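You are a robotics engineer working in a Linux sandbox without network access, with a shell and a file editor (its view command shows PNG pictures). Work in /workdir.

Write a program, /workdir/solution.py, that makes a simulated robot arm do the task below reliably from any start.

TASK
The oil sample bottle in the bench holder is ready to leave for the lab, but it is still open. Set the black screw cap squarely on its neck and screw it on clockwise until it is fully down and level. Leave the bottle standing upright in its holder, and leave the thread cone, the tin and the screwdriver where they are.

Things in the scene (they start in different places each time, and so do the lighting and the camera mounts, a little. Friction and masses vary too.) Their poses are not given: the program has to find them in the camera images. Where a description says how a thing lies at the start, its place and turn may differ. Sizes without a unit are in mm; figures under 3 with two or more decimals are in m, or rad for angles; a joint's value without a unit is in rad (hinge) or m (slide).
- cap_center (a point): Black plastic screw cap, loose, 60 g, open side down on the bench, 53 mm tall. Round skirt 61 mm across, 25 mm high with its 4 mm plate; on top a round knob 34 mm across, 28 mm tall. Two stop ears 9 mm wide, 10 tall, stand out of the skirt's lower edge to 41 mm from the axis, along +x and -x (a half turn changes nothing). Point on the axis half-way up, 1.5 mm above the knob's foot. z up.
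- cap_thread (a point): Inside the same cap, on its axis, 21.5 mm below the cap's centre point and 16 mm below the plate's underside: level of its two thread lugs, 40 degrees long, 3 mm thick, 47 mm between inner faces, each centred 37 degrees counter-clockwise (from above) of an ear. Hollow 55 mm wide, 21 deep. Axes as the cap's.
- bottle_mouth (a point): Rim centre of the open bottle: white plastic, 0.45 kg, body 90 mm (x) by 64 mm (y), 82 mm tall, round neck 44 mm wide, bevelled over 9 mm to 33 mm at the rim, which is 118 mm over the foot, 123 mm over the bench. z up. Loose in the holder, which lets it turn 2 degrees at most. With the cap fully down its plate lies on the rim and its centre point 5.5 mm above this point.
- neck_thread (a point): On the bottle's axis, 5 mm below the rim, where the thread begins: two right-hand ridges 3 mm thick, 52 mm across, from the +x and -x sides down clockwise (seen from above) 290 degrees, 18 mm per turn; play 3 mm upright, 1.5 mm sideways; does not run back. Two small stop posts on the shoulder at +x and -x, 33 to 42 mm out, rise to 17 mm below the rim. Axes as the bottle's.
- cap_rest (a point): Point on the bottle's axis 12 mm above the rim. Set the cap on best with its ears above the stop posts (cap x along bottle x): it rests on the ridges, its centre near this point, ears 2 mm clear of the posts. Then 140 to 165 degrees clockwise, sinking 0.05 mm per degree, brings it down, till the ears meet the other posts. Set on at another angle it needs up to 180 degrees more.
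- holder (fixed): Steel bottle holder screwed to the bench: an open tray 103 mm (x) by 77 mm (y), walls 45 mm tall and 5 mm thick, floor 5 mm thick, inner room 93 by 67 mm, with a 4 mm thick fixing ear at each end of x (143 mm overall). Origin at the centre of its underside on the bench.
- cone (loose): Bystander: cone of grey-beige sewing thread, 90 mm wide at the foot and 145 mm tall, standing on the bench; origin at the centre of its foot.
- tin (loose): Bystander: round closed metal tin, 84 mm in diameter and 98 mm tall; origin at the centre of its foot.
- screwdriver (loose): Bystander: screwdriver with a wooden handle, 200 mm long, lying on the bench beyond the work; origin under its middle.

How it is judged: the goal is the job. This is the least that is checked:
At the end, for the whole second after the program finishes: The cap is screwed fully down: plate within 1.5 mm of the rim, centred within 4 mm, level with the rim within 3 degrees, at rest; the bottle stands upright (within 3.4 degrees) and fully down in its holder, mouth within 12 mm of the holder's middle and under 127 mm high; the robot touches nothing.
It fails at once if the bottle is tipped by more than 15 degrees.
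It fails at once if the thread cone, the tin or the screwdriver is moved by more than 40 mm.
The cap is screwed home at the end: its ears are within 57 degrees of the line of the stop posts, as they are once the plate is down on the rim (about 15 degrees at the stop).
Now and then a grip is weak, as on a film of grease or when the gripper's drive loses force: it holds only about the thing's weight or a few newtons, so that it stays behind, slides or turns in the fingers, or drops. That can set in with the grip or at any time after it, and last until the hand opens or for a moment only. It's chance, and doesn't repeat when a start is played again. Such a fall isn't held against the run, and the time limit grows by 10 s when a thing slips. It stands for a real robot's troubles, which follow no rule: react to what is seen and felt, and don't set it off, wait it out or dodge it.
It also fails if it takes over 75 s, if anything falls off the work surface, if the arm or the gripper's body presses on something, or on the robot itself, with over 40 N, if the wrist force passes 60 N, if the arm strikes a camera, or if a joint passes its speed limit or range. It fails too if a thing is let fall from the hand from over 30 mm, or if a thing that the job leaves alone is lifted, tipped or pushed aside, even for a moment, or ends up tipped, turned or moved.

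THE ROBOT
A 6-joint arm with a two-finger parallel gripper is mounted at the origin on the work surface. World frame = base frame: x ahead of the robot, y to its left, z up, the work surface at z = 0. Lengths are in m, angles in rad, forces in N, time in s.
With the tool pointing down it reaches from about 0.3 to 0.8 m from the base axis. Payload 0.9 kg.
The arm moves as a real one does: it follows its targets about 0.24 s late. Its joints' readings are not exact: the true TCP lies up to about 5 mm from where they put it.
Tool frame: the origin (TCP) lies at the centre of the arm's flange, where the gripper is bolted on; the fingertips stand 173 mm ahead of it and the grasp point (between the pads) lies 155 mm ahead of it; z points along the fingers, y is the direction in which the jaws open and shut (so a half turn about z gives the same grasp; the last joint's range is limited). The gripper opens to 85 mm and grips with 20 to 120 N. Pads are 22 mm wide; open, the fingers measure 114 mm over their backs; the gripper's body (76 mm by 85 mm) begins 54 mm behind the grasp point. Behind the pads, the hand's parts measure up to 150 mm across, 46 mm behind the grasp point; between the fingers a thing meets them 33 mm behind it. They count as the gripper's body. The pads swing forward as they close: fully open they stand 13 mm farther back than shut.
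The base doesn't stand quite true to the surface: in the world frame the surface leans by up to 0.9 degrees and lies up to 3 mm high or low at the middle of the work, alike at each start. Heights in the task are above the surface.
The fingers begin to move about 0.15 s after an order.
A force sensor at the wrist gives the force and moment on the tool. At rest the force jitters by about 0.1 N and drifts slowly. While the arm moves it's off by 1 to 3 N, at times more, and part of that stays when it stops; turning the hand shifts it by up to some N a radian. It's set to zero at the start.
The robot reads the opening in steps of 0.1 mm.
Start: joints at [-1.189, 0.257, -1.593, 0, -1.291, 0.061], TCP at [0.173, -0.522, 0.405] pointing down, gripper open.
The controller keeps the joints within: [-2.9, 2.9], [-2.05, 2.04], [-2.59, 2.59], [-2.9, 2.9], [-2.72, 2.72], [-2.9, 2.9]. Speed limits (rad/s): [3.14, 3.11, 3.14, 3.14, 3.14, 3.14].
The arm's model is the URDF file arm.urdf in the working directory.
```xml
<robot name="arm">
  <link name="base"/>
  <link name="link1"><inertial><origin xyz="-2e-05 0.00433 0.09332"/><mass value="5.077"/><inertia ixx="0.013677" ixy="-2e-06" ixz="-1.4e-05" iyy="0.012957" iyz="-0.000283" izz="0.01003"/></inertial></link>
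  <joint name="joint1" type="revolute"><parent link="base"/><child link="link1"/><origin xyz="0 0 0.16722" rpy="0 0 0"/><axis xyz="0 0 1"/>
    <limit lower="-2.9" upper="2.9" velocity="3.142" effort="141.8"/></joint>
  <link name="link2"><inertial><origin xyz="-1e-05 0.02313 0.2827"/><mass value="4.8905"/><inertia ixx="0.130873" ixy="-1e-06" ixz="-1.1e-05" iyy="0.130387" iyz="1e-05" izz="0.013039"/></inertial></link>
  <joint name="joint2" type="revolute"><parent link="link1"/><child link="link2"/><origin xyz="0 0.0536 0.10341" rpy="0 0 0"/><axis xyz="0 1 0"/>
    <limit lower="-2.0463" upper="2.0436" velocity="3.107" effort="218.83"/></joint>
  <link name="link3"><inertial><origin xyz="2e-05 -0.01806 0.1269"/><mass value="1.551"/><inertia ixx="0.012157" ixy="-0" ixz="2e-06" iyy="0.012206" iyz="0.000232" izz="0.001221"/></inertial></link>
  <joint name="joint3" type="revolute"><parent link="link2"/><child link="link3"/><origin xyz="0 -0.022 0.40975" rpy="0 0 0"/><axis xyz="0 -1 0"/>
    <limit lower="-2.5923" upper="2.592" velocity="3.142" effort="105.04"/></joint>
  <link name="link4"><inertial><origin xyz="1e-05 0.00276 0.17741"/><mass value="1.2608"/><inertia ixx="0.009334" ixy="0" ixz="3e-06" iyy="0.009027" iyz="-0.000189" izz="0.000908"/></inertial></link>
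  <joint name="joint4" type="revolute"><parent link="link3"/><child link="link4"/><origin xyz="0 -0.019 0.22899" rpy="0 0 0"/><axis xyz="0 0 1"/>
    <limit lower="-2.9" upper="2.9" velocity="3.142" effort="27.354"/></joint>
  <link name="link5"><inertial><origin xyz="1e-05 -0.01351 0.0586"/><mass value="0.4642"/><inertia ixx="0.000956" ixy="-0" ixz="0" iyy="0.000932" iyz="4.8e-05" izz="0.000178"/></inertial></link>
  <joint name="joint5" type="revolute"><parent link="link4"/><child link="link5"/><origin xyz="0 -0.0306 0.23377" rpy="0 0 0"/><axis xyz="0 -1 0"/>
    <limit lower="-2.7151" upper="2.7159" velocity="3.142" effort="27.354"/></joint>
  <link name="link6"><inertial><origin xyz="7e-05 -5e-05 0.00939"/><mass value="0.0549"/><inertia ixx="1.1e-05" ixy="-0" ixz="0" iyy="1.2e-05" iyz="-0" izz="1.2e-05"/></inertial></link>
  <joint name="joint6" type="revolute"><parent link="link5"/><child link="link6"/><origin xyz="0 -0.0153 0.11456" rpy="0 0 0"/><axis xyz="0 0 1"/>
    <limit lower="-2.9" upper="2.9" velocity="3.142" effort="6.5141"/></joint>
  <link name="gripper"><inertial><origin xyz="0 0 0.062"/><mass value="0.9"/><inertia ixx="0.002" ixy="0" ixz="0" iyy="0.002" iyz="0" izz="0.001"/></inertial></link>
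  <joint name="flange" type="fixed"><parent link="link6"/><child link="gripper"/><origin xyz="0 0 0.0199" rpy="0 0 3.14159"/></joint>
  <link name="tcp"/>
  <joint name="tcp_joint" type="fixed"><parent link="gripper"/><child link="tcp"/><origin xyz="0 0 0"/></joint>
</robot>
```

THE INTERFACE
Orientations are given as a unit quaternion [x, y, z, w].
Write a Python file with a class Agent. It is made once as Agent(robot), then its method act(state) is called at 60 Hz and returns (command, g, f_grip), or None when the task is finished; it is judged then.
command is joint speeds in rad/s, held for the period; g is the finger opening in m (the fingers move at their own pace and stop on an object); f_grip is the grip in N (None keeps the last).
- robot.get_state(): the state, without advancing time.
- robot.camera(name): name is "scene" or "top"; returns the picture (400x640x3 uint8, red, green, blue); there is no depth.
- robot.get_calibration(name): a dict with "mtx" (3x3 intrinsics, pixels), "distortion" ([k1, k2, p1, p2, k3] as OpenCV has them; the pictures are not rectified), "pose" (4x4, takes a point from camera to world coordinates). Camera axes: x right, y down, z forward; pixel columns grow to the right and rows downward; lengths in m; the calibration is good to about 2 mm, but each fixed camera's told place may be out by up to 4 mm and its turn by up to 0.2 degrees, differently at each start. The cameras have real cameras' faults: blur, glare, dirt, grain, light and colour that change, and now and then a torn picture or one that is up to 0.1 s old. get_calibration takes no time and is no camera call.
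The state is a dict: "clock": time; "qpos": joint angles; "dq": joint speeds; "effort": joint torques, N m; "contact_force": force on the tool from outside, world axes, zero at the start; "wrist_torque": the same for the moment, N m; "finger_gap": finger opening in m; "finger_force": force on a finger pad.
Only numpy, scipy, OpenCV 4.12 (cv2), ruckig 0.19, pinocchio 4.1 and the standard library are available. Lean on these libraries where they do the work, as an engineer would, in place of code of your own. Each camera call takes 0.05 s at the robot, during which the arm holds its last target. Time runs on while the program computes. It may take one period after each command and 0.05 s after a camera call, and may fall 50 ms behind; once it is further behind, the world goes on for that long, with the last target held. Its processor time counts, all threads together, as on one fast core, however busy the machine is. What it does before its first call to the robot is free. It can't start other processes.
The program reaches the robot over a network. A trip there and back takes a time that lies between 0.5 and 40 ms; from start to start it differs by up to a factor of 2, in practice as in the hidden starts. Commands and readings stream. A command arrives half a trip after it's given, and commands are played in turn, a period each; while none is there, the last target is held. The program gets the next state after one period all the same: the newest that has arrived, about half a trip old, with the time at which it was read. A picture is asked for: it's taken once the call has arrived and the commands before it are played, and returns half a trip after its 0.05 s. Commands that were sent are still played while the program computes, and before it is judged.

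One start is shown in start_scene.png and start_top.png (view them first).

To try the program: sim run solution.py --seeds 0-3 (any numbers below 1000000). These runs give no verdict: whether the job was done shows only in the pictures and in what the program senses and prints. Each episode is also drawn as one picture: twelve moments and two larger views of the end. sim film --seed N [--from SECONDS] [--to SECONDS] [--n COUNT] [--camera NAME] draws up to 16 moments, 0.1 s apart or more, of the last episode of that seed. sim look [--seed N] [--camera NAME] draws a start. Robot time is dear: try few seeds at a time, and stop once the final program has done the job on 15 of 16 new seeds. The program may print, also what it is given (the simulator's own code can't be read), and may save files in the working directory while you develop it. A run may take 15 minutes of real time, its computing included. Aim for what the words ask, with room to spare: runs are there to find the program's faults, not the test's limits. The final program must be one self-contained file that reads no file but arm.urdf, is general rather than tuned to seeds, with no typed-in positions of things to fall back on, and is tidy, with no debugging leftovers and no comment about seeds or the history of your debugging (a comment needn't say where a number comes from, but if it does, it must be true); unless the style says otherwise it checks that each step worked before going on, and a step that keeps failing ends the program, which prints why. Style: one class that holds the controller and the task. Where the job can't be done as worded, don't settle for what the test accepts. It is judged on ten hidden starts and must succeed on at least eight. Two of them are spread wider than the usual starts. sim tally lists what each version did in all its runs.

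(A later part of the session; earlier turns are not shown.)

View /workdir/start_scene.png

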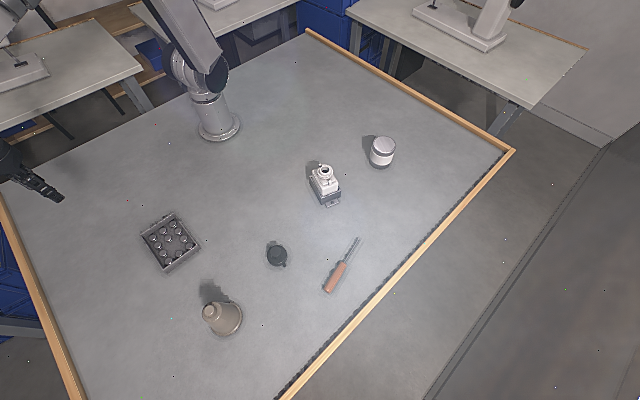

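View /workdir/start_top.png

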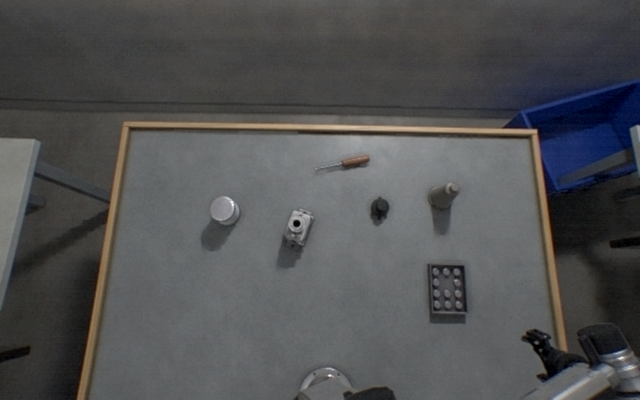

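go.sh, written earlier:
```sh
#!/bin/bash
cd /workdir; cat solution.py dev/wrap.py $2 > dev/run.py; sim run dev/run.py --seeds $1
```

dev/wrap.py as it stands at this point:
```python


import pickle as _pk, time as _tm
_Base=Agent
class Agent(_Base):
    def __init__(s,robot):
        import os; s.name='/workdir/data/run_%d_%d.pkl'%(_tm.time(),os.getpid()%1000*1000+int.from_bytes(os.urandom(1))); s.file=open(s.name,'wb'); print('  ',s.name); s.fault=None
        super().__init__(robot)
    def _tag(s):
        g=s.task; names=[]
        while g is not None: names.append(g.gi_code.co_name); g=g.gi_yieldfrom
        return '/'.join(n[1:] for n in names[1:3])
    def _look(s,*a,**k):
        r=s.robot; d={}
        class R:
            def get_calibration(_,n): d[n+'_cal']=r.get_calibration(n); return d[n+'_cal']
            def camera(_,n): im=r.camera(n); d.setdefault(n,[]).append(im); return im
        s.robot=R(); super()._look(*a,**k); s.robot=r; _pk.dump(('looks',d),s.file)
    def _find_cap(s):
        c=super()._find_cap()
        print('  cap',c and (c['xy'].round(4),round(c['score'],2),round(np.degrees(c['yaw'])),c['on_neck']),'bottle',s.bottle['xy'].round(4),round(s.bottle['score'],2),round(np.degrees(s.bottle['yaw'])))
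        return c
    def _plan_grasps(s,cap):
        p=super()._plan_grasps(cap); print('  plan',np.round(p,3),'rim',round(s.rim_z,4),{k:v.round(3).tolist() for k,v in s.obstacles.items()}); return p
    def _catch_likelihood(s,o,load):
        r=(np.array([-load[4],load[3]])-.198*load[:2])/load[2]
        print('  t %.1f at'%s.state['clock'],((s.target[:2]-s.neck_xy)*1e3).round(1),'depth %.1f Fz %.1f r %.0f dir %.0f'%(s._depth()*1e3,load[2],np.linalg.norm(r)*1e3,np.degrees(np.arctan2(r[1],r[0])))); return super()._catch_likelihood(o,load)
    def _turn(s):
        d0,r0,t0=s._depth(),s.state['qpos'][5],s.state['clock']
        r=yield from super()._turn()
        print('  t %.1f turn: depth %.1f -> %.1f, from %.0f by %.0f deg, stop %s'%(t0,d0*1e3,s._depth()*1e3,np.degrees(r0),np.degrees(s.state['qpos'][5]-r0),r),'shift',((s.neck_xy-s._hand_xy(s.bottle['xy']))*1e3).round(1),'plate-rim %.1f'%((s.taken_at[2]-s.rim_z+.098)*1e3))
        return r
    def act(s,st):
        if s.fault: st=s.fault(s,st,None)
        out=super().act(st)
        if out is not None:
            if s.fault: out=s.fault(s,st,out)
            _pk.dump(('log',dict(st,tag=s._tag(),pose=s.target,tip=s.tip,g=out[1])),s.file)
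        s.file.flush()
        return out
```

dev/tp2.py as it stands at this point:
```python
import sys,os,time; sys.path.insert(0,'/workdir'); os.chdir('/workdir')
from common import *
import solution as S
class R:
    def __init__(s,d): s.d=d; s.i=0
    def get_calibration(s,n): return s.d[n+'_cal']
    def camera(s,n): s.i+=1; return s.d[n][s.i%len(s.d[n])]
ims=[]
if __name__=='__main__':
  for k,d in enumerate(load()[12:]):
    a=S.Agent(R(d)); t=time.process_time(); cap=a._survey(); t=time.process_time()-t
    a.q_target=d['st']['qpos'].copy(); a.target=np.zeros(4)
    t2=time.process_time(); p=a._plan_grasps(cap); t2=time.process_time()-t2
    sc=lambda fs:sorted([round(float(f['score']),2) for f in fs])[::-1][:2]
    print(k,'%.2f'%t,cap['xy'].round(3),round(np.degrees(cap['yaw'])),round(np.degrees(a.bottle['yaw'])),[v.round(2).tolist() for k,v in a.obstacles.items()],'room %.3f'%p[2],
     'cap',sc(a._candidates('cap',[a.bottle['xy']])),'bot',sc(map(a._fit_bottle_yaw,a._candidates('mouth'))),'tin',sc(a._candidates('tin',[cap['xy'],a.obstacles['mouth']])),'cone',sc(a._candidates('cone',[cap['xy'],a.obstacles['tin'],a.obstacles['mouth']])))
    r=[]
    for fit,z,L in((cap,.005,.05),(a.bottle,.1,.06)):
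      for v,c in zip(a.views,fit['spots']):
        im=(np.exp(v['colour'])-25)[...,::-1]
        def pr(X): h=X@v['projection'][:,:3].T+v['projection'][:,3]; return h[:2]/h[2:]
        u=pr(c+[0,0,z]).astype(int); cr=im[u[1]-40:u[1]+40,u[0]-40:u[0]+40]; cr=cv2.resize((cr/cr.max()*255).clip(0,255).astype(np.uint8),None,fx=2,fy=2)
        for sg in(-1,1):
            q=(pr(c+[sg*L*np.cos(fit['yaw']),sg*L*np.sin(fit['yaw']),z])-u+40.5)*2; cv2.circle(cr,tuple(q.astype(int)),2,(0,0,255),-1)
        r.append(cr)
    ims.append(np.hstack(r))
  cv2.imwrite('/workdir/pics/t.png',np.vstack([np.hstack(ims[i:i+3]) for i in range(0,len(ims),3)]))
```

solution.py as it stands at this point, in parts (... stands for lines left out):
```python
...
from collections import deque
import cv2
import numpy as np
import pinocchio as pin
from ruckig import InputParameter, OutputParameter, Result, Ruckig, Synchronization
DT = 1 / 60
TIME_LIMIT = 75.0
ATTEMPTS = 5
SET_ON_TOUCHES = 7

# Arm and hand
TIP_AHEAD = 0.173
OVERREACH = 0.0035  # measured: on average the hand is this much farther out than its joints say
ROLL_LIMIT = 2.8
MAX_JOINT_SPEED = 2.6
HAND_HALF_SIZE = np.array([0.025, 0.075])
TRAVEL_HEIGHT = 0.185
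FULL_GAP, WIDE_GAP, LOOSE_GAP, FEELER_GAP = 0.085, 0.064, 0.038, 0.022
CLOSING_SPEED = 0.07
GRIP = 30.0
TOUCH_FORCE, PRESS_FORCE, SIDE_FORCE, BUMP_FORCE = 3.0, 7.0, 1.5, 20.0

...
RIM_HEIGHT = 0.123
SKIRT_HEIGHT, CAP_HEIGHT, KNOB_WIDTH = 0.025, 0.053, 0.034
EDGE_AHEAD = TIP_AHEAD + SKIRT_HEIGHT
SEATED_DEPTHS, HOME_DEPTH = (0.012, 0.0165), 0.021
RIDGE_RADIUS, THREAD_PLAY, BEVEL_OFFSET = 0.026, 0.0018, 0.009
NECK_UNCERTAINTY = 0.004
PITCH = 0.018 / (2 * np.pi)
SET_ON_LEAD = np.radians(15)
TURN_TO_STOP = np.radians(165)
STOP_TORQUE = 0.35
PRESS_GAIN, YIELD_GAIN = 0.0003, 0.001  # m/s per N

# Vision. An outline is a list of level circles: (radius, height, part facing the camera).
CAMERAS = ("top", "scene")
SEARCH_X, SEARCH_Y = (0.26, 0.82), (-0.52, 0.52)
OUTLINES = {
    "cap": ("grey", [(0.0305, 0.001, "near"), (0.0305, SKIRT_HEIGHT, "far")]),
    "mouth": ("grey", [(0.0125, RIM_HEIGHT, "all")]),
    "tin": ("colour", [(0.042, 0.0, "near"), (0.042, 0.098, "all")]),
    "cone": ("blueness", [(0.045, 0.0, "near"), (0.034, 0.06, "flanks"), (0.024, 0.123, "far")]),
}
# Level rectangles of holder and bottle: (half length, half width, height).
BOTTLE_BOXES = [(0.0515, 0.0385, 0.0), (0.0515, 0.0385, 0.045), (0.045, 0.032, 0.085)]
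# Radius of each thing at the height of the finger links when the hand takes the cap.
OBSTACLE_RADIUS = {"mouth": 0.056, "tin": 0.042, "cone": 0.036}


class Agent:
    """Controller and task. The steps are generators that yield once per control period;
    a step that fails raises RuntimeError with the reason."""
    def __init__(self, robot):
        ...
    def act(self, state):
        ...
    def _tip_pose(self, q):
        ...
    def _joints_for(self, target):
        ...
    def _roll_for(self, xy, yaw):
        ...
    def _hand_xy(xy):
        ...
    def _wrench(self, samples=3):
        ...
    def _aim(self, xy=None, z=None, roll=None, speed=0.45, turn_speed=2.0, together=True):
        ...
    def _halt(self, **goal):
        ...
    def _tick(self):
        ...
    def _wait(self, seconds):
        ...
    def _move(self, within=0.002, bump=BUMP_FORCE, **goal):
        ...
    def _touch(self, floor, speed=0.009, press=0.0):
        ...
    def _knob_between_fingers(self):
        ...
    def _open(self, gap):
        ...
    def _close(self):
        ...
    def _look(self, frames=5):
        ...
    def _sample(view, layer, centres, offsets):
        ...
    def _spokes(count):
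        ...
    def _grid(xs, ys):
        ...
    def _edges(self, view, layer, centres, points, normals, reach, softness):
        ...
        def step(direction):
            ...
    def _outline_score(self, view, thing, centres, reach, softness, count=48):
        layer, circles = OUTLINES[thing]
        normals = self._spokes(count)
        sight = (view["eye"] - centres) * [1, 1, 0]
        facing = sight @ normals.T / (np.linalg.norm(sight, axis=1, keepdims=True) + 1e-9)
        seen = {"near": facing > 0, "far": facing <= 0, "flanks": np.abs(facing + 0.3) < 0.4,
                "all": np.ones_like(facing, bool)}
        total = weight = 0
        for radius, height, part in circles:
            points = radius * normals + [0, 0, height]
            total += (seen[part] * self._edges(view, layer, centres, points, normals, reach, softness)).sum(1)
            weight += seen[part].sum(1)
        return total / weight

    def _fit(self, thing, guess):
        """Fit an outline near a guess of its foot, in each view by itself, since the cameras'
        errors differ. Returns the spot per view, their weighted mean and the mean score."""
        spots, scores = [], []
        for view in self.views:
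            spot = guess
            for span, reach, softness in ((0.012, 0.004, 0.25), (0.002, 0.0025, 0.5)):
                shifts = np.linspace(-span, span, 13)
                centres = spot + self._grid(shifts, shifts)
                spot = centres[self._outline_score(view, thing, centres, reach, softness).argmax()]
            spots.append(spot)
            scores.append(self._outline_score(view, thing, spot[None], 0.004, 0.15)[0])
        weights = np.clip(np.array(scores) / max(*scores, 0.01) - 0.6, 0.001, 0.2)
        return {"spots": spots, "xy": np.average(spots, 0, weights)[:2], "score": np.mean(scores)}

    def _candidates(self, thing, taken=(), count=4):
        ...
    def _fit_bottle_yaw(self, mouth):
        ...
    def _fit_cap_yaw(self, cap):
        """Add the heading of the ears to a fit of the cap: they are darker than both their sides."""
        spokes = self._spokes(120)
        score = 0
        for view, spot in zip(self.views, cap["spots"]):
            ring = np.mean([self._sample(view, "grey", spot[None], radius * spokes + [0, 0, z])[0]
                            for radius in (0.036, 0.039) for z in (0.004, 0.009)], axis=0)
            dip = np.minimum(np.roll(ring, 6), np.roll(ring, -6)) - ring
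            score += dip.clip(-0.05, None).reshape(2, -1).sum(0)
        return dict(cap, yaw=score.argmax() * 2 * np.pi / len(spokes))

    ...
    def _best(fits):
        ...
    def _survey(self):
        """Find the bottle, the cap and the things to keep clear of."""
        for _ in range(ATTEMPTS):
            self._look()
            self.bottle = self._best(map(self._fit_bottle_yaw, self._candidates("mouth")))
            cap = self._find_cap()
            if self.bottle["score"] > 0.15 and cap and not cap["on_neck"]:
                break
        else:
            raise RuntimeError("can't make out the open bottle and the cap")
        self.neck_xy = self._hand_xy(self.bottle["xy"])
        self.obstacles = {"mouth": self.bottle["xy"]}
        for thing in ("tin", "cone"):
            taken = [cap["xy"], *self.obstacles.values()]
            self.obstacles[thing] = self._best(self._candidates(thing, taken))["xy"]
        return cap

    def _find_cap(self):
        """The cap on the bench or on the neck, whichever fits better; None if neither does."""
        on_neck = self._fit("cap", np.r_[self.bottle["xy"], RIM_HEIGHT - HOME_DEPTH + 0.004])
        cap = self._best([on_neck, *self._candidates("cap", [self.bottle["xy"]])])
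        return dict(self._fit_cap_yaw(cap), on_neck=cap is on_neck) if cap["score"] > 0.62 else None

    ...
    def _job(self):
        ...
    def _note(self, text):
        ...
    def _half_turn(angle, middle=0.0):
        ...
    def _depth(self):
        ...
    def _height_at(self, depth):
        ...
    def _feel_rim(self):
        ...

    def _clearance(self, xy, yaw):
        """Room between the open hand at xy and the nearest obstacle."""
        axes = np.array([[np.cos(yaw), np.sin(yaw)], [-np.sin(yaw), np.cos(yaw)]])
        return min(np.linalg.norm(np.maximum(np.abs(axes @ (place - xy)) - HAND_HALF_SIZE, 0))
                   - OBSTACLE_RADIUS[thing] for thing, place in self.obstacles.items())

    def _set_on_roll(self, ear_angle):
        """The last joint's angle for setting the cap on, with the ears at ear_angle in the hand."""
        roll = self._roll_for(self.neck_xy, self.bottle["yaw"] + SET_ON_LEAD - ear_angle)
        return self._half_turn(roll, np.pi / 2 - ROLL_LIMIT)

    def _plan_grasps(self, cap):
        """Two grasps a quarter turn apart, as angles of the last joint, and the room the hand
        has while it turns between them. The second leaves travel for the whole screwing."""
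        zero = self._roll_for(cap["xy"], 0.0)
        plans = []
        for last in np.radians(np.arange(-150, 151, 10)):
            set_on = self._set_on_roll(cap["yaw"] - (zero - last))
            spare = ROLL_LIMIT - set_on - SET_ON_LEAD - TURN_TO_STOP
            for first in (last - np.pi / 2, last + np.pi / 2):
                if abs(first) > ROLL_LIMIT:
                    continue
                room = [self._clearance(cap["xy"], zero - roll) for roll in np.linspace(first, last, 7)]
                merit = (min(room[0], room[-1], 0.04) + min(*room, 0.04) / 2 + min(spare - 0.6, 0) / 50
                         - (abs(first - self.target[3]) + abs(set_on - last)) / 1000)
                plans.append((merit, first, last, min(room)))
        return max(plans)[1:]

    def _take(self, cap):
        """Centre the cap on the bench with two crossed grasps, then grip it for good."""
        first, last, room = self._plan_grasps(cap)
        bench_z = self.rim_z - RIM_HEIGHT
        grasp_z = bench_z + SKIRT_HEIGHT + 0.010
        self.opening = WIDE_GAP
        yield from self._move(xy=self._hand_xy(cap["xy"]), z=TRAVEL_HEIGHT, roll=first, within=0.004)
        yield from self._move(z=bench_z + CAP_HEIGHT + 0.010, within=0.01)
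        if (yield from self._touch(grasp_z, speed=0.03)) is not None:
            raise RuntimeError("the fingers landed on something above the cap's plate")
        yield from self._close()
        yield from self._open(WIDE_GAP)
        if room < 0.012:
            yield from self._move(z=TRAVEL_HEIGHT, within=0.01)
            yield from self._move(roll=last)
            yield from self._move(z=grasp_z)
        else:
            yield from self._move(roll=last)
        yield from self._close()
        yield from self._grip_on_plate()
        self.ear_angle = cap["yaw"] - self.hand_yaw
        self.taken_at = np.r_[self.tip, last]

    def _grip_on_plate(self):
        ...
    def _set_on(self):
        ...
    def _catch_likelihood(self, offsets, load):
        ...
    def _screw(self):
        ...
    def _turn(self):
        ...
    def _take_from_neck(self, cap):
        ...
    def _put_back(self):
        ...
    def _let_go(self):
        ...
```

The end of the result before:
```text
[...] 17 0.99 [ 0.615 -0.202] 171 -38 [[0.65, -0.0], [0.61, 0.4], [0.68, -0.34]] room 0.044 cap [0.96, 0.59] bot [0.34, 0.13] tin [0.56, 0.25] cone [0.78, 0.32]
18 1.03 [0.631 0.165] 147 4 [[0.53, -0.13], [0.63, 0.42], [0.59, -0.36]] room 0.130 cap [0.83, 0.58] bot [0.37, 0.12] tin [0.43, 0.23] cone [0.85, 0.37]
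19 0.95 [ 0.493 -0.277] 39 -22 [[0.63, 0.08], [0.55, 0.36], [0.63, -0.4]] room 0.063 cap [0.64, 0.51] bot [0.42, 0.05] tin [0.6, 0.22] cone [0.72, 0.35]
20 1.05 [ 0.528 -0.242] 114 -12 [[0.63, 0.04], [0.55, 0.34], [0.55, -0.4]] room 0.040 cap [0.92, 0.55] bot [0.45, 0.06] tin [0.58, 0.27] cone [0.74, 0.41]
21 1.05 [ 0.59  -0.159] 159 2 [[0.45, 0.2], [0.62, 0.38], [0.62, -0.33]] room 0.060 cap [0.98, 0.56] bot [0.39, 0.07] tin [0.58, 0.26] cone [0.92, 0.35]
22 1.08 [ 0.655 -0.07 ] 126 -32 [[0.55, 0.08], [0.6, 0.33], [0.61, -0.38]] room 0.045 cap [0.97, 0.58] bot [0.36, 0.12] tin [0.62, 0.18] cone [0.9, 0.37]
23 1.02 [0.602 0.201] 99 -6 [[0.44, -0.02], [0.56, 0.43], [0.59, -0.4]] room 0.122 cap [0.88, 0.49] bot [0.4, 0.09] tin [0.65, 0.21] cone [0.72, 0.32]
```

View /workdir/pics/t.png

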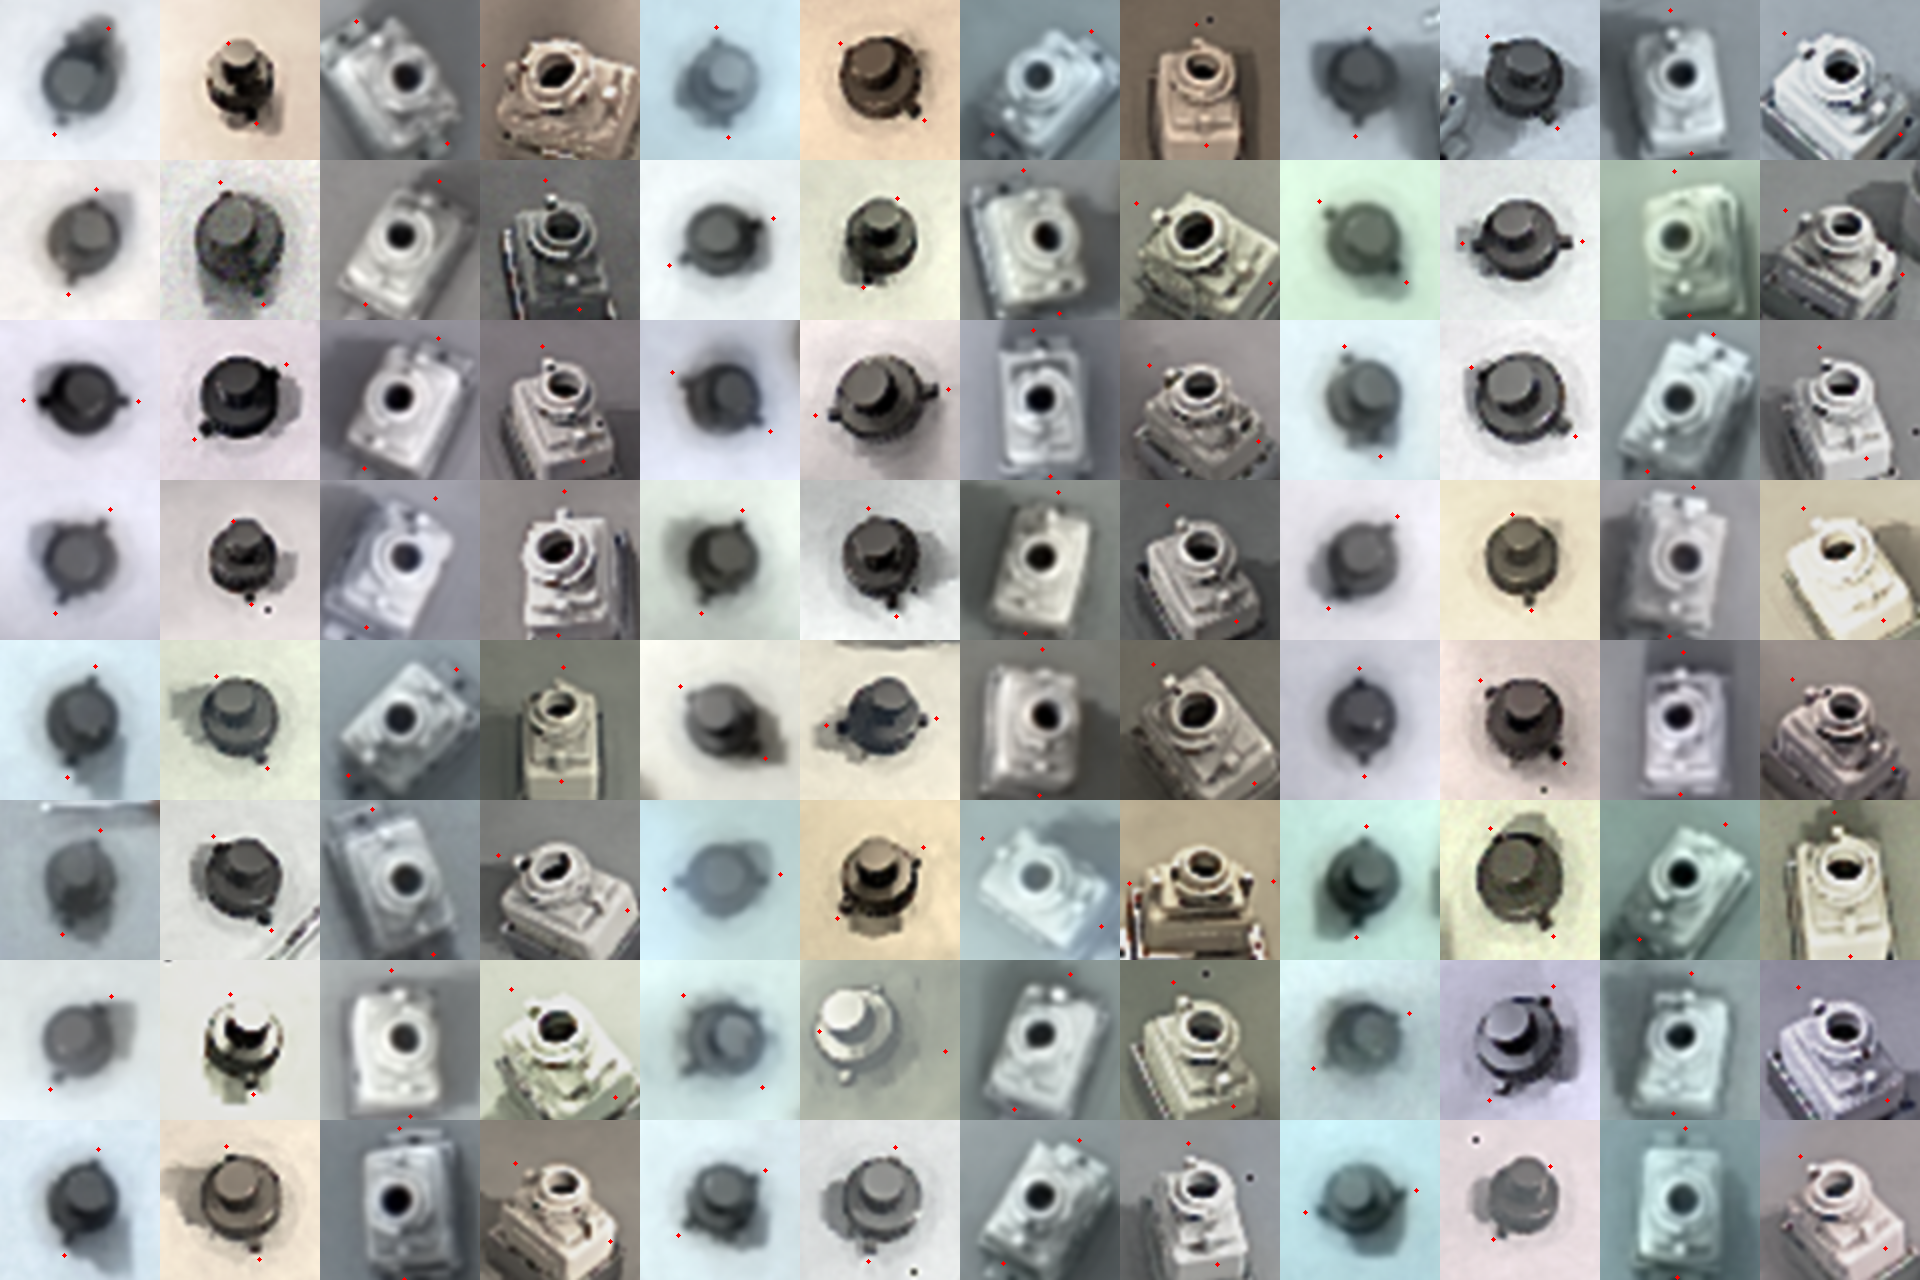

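```bash
cd /workdir; python3 - <<'E'
s=open('solution.py').read()
def R(a,b):
    global s
    assert s.count(a)==1,(s.count(a),a)
    s=s.replace(a,b)
def between(a,b,new):
    global s
    i=s.index(a); j=s.index(b,i) if b else len(s)
    s=s[:i]+new+s[j:]
between("# Vision. An outline","# Level rect",'''# Vision. Each thing has a picture layer and the outlines it may show in it. An outline is a list
# of level circles: (radius, height, part as seen from the camera, sign of the step outwards).
CAMERAS = ("top", "scene")
SEARCH_X, SEARCH_Y = (0.26, 0.82), (-0.52, 0.52)
DARK_CAP = [(0.0305, 0.001, "near", 1), (0.0305, SKIRT_HEIGHT, "far", 1)]
GLINTING_CAP = [(0.0305, 0.001, "near", 1), (0.0305, SKIRT_HEIGHT, "all", -1), (0.017, CAP_HEIGHT, "all", -1)]
OUTLINES = {
    "cap": ("grey", [DARK_CAP, GLINTING_CAP]),
    "mouth": ("grey", [[(0.0125, RIM_HEIGHT, "all", 1)]]),
    "tin": ("colour", [[(0.042, 0.0, "near", 1), (0.042, 0.098, "all", 1)]]),
    "cone": ("blueness", [[(0.045, 0.0, "near", 1), (0.034, 0.06, "flanks", 1), (0.024, 0.123, "far", 1)]]),
}
''')
R("layer, circles = OUTLINES[thing]","layer, outlines = OUTLINES[thing]")
between("        total = weight = 0","    def _fit(self",'''        scores = []
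        for circles in outlines:
            total = weight = 0
            for radius, height, part, sign in circles:
                points = radius * normals + [0, 0, height]
                edges = self._edges(view, layer, centres, points, normals, reach, softness)
                total += sign * (seen[part] * edges).sum(1)
                weight += seen[part].sum(1)
            scores.append(total / weight)
        return np.max(scores, axis=0)

''')
between("# Radius of each thing","\n\nclass",'''# Radii at the height of the finger links when the hand takes the cap.
BYSTANDER_RADII = {"tin": 0.042, "cone": 0.036}
''')
between('        self.obstacles = {"mouth"',"        return cap\n",'''        turn = pin.rpy.rpyToMatrix(0, 0, self.bottle["yaw"])[:2, :2]
        self.obstacles = [(self.bottle["xy"] + turn @ corner[:2], 0.012)
                          for corner in self._grid(np.linspace(-0.04, 0.04, 5), np.linspace(-0.027, 0.027, 3))]
        taken = [cap["xy"], self.bottle["xy"]]
        for thing, radius in BYSTANDER_RADII.items():
            taken.append(self._best(self._candidates(thing, taken))["xy"])
            self.obstacles.append((taken[-1], radius))
''')
R("HAND_HALF_SIZE = np.array([0.025, 0.075])","HAND_HALF_SIZE = np.array([0.020, 0.072])")
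between("        return min(np.linalg.norm(np.maximum","    def _set_on_roll",'''        places, radii = (np.array(column) for column in zip(*self.obstacles))
        outside = np.maximum(np.abs((places - xy) @ axes.T) - HAND_HALF_SIZE, 0)
        return (np.linalg.norm(outside, axis=1) - radii).min()

''')
between('        """Two grasps a quarter',"    def _take(self",'''        """Two crossed grasps, as angles of the last joint, and the room the hand has while it
        turns between them. Room counts most, then a square crossing, then enough travel
        to screw the cap down in one go, then little turning."""
        zero = self._roll_for(cap["xy"], 0.0)
        rolls = np.radians(np.arange(-150, 151, 10))
        rooms = np.minimum([self._clearance(cap["xy"], zero - roll) for roll in rolls], 0.025)
        plans = []
        for j, last in enumerate(rolls):
            set_on = self._set_on_roll(cap["yaw"] - (zero - last))
            lacking = max(set_on + SET_ON_LEAD + TURN_TO_STOP + 0.6 - ROLL_LIMIT, 0)
            for i, first in enumerate(rolls):
                skew = abs(abs(first - last) - np.pi / 2)
                if skew < 0.6:
                    room = rooms[min(i, j):max(i, j) + 1].min()
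                    turning = abs(first - self.target[3]) + abs(set_on - last)
                    merit = min(rooms[i], rooms[j]) + room / 2 - (20 * skew + 10 * lacking + turning) / 1000
                    plans.append((merit, first, last, room))
        return max(plans)[1:]

''')
R("self.taken_at = np.r_[self.tip, last]","self.taken_at = np.r_[self.tip, first]")
open('solution.py','w').write(s)
s=open('dev/wrap.py').read().replace("{k:v.round(3).tolist() for k,v in s.obstacles.items()}","[v.round(3).tolist() for v,_ in s.obstacles[-2:]]"); open('dev/wrap.py','w').write(s)
s=open('dev/tp2.py').read().replace("[v.round(2).tolist() for k,v in a.obstacles.items()],'room %.3f'%p[2]","np.round(np.degrees(p[:2])),'room %.3f'%p[2],((cap['spots'][1]-cap['spots'][0]-a.bottle['spots'][1]+a.bottle['spots'][0])[:2]*1e3).round(1)")
s=s.replace(",'tin',sc(a._candidates('tin',[cap['xy'],a.obstacles['mouth']])),'cone',sc(a._candidates('cone',[cap['xy'],a.obstacles['tin'],a.obstacles['mouth']]))","").replace("load()[12:]","load()")
s=s.replace("for fit,z,L in((cap,.005,.05),(a.bottle,.1,.06))","for fit,z,L in((cap,.005,.05),)").replace("[i:i+3]) for i in range(0,len(ims),3)","[i:i+6]) for i in range(0,len(ims),6)")
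open('dev/tp2.py','w').write(s)
E
cd dev; OMP_NUM_THREADS=1 python3 tp2.py
```

View /workdir/pics/t.png

```text
0 1.47 [ 0.561 -0.188] 108 -42 [  0. -90.] room 0.025 [0.7 0. ] cap [0.92, 0.54] bot [0.33, 0.07]
1 1.23 [0.663 0.221] 24 48 [ 20. -70.] room 0.023 [-3.7  2. ] cap [0.85, 0.53] bot [0.38, 0.07]
2 1.32 [0.55 0.09] 147 2 [  0. -90.] room 0.025 [-4.   1.7] cap [0.98, 0.55] bot [0.38, 0.11]
3 1.37 [ 0.47  -0.196] 51 -22 [ 10. -80.] room 0.025 [1.3 1.7] cap [0.87, 0.57] bot [0.37, 0.05]
4 1.22 [ 0.493 -0.165] 174 -26 [  0. -90.] room 0.025 [-1.7 -2.3] cap [0.96, 0.54] bot [0.32, 0.09]
5 1.18 [0.636 0.075] 90 -32 [ -40. -130.] room 0.025 [-5.   5.7] cap [0.79, 0.65] bot [0.47, 0.1]
6 1.35 [ 0.566 -0.158] 105 10 [  0. -90.] room 0.025 [-1.  1.] cap [0.93, 0.53] bot [0.36, 0.08]
7 1.46 [0.497 0.099] 111 14 [ -40. -130.] room 0.025 [-2.7  1.7] cap [0.88, 0.59] bot [0.41, 0.13]
8 1.40 [0.567 0.207] 144 -26 [  0. -90.] room 0.025 [-4.3  3.7] cap [0.94, 0.53] bot [0.44, 0.07]
9 1.30 [ 0.531 -0.258] 87 20 [100.  10.] room 0.025 [0.7 2. ] cap [0.93, 0.62] bot [0.4, 0.07]
10 1.58 [ 0.595 -0.284] 141 -38 [ 0. 80.] room 0.025 [ 0. -1.] cap [0.96, 0.63] bot [0.44, 0.09]
11 1.36 [ 0.416 -0.109] 33 -22 [ 30. -60.] room 0.025 [-1.7 -1.3] cap [0.87, 0.44] bot [0.25, 0.05]
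12 1.31 [0.41  0.149] 153 34 [ -30. -120.] room 0.025 [-5.3  3. ] cap [0.91, 0.66] bot [0.29, 0.13]
13 1.48 [ 0.571 -0.149] 3 -44 [ -30. -120.] room 0.025 [ 0.  -1.7] cap [0.9, 0.61] bot [0.47, 0.1]
14 1.18 [0.685 0.077] 174 8 [ -30. -100.] room 0.025 [-5.7  1. ] cap [0.96, 0.64] bot [0.48, 0.07]
15 1.17 [ 0.636 -0.245] 162 -32 [  0. -90.] room 0.025 [-3.  -0.3] cap [0.98, 0.64] bot [0.41, 0.08]
16 1.29 [0.52  0.068] 117 14 [ -20. -110.] room 0.025 [-4.3  4.3] cap [0.98, 0.6] bot [0.49, 0.1]
17 1.30 [ 0.501 -0.148] 48 10 [ -30. -120.] room 0.025 [ 2.  -3.3] cap [0.91, 0.55] bot [0.31, 0.07]
18 1.18 [ 0.613 -0.031] 90 -28 [  0. -90.] room 0.025 [ 0. -1.] cap [0.95, 0.65] bot [0.46, 0.1]
19 1.12 [ 0.57  -0.302] 57 6 [ 80. -10.] room 0.025 [-1.   0.7] cap [0.95, 0.53] bot [0.34, 0.14]
20 1.10 [ 0.592 -0.247] 18 -22 [ -30. -120.] room 0.025 [ 1.  -0.7] cap [0.95, 0.59] bot [0.36, 0.05]
21 1.13 [0.478 0.2  ] 147 -36 [  0. -90.] room 0.025 [-4.7  4.3] cap [0.97, 0.6] bot [0.39, 0.08]
22 1.18 [ 0.57  -0.116] 156 -14 [  0. -90.] room 0.025 [-1.  -0.3] cap [0.97, 0.64] bot [0.41, 0.05]
23 1.27 [0.531 0.048] 144 -10 [  0. -90.] room 0.025 [-1.  1.] cap [0.96, 0.59] bot [0.41, 0.1]
24 1.28 [ 0.513 -0.113] 168 -42 [ -10. -100.] room 0.025 [-1.7 -1.3] cap [0.95, 0.56] bot [0.38, 0.1]
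25 1.18 [0.646 0.23 ] 51 -2 [  0. -90.] room 0.025 [-4.3  4. ] cap [0.87, 0.57] bot [0.44, 0.17]
26 1.21 [ 0.66  -0.036] 6 4 [  0. -90.] room 0.025 [-3.3 -0.3] cap [0.94, 0.46] bot [0.45, 0.07]
27 1.45 [0.672 0.107] 162 22 [ 20. -70.] room 0.025 [-6.7  1. ] cap [0.93, 0.51] bot [0.45, 0.11]
28 1.23 [ 0.506 -0.021] 96 52 [ -20. -110.] room 0.025 [0. 3.] cap [0.91, 0.58] bot [0.39, 0.07]
29 1.06 [ 0.615 -0.202] 171 -38 [  0. -90.] room 0.025 [-0.7  2.7] cap [0.96, 0.59] bot [0.34, 0.13]
30 1.01 [0.631 0.165] 147 4 [ 10. -80.] room 0.025 [-6.3  3.3] cap [0.83, 0.58] bot [0.37, 0.12]
31 1.23 [ 0.493 -0.281] 126 -22 [  0. -90.] room 0.025 [-1.  -1.3] cap [0.9, 0.51] bot [0.42, 0.05]
32 1.15 [ 0.528 -0.242] 114 -12 [  0. -90.] room 0.025 [-1.3  1.3] cap [0.92, 0.55] bot [0.45, 0.06]
33 1.05 [ 0.59  -0.159] 159 2 [  0. -90.] room 0.025 [-2.  -0.3] cap [0.98, 0.56] bot [0.39, 0.07]
34 0.98 [ 0.655 -0.07 ] 126 -32 [  0. -90.] room 0.025 [-1.   1.3] cap [0.97, 0.58] bot [0.36, 0.12]
35 1.11 [0.602 0.201] 99 -6 [ -40. -130.] room 0.025 [-2.3  1.3] cap [0.88, 0.49] bot [0.4, 0.09]
```

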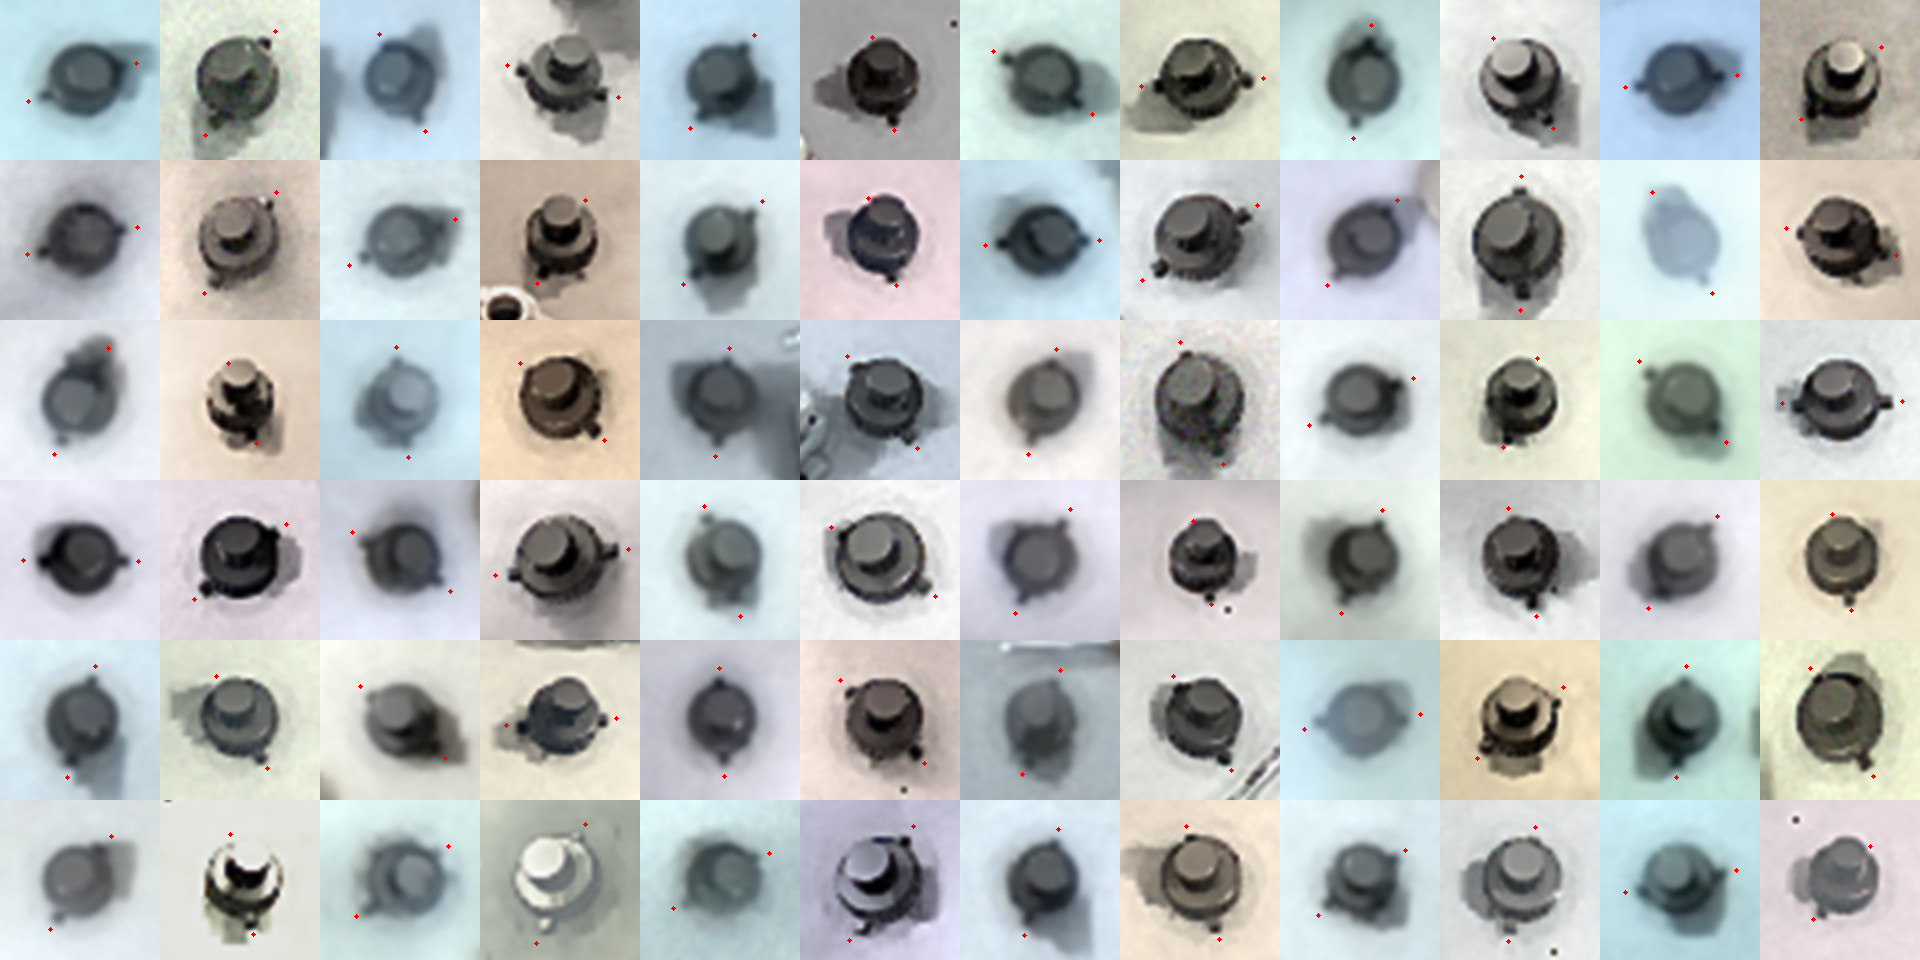

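```bash
cd /workdir; python3 - <<'E'
s=open('solution.py').read()
def R(a,b):
    global s
    assert s.count(a)==1,(s.count(a),a)
    s=s.replace(a,b)
R("""            dip = np.minimum""","""            plate = self._sample(view, "grey", spot[None], 0.025 * spokes + [0, 0, SKIRT_HEIGHT])
            ring *= np.sign(np.median(ring) - np.median(plate))
            dip = np.minimum""")
R('''"""Add the heading of the ears to a fit of the cap: they are darker than both their sides."""''','''"""Add the heading of the ears to a fit of the cap. They are darker than what lies on
        both sides of them, or brighter if the cap glints."""''')
R('> 0.62 else','> 0.68 else')
open('solution.py','w').write(s)
E
cd dev; OMP_NUM_THREADS=1 python3 tp2.py | awk -F']' '{print $2}' | awk '{printf "%s ",$1}'; echo; cd ..; dev/go.sh 102,119,20,9 | grep -v "drawn\|data/"; dev/go.sh 20 dev/cock.py
```

```text
108 24 147 51 174 90 105 111 144 87 141 33 153 3 174 162 117 48 90 57 18 147 156 144 168 51 6 162 96 171 147 129 114 159 126 99 
seed 102: ran (33.87 s, 0.33 s of it while the program computed)
  peaks (forces smoothed over 0.04 s; joint_speed as a share of its limit): {'wrist_N': 21.66, 'joint_speed': 0.6}
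  printed:
      cap (array([ 0.5713, -0.149 ]), np.float64(0.9), 3, False) bottle [0.624  0.1175] 0.47 -44
      plan [-0.524 -2.094  0.025] rim 0.1202 [[0.557, 0.422], [0.586, -0.376]]
      t 23.2 turn: depth 14.1 -> 21.7, from -63 by 184 deg, stop True shift [0. 0.] plate-rim -2.7
      cap (array([0.6225, 0.1183]), np.float64(0.94), 150, True) bottle [0.624  0.1175] 0.47 -44
    The cap is screwed down, its ears 14 degrees from the posts.
seed 119: ran (34.22 s, 0.27 s of it while the program computed)
  peaks (forces smoothed over 0.04 s; joint_speed as a share of its limit): {'wrist_N': 24.0, 'joint_speed': 0.6}
  printed:
      cap (array([ 0.4925, -0.281 ]), np.float64(0.9), 129, False) bottle [0.6293 0.0763] 0.42 -22
      plan [ 0.    -1.571  0.025] rim 0.1199 [[0.551, 0.358], [0.625, -0.395]]
      t 23.5 turn: depth 14.1 -> 21.5, from -98 by 184 deg, stop True shift [0. 0.] plate-rim -3.3
      cap (array([0.6288, 0.0758]), np.float64(0.96), 174, True) bottle [0.6293 0.0763] 0.42 -22
    The cap is screwed down, its ears 16 degrees from the posts.
seed 20: ran (35.24 s, 0.3 s of it while the program computed)
  peaks (forces smoothed over 0.04 s; joint_speed as a share of its limit): {'wrist_N': 29.88, 'joint_speed': 0.6}
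  printed:
      cap (array([0.4388, 0.1187]), np.float64(0.96), 177, False) bottle [ 0.5672 -0.1683] 0.43 18
      plan [ 0.    -1.571  0.025] rim 0.1181 [[0.582, 0.347], [0.546, -0.415]]
      t 21.6 at [0. 0.] depth 7.0 Fz 6.7 r 27 dir 144
      t 25.0 turn: depth 14.1 -> 21.8, from -159 by 183 deg, stop True shift [-1.8  2.7] plate-rim 1.6
      cap (array([ 0.5668, -0.1688]), np.float64(0.91), 30, True) bottle [ 0.5672 -0.1683] 0.43 18
    The cap is screwed down, its ears 12 degrees from the posts.
seed 9: ran (32.32 s, 0.28 s of it while the program computed)
  peaks (forces smoothed over 0.04 s; joint_speed as a share of its limit): {'wrist_N': 28.51, 'joint_speed': 0.6}
  printed:
      cap (array([0.497 , 0.0988]), np.float64(0.88), 111, False) bottle [ 0.5717 -0.0293] 0.4 16
      plan [-0.524 -2.094  0.025] rim 0.1192 [[0.588, 0.35], [0.646, -0.337]]
      t 21.9 turn: depth 14.1 -> 21.7, from -55 by 182 deg, stop True shift [0. 0.] plate-rim 0.3
      cap (array([ 0.5727, -0.0292]), np.float64(0.94), 30, True) bottle [ 0.5717 -0.0293] 0.4 16
    The cap is screwed down, its ears 14 degrees from the posts.
4 run
seed 20: stopped at 95.01 s: out of time (95.01 s, 0.34 s of it while the program computed)
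  peaks (forces smoothed over 0.04 s; joint_speed as a share of its limit): {'wrist_N': 33.43, 'joint_speed': 0.61}
  printed:
       /workdir/data/run_1799224417_755207.pkl
      cap (array([0.4388, 0.1187]), np.float64(0.96), 177, False) bottle [ 0.5672 -0.1683] 0.43 18
      plan [ 0.    -1.571  0.025] rim 0.1181 [[0.582, 0.347], [0.546, -0.415]]
    16.8 s: the grip went weak
      cap (array([0.4418, 0.1182]), np.float64(0.92), 87, False) bottle [ 0.5672 -0.1683] 0.43 18
      plan [ 0.    -1.571  0.025] rim 0.1181 [[0.582, 0.347], [0.546, -0.415]]
    42.0 s: FAULT released while caught
      cap (array([ 0.5655, -0.1687]), np.float64(0.93), 27, True) bottle [ 0.5672 -0.1683] 0.43 18
      cap (array([0.448, 0.118]), np.float64(0.96), 123, False) bottle [ 0.5672 -0.1683] 0.43 18
      plan [-0.524 -2.094  0.025] rim 0.1181 [[0.582, 0.347], [0.546, -0.415]]
    70.5 s: the grip went weak
      cap (array([0.4495, 0.1158]), np.float64(0.92), 33, False) bottle [ 0.5672 -0.1683] 0.43 18
      plan [-0.524 -2.094  0.025] rim 0.1181 [[0.582, 0.347], [0.546, -0.415]]
      t 95.0 at [0. 0.] depth 5.8 Fz 7.1 r 31 dir 168
seed 20 drawn, picture: /workdir/pics/film_64_20.png
1 run
```

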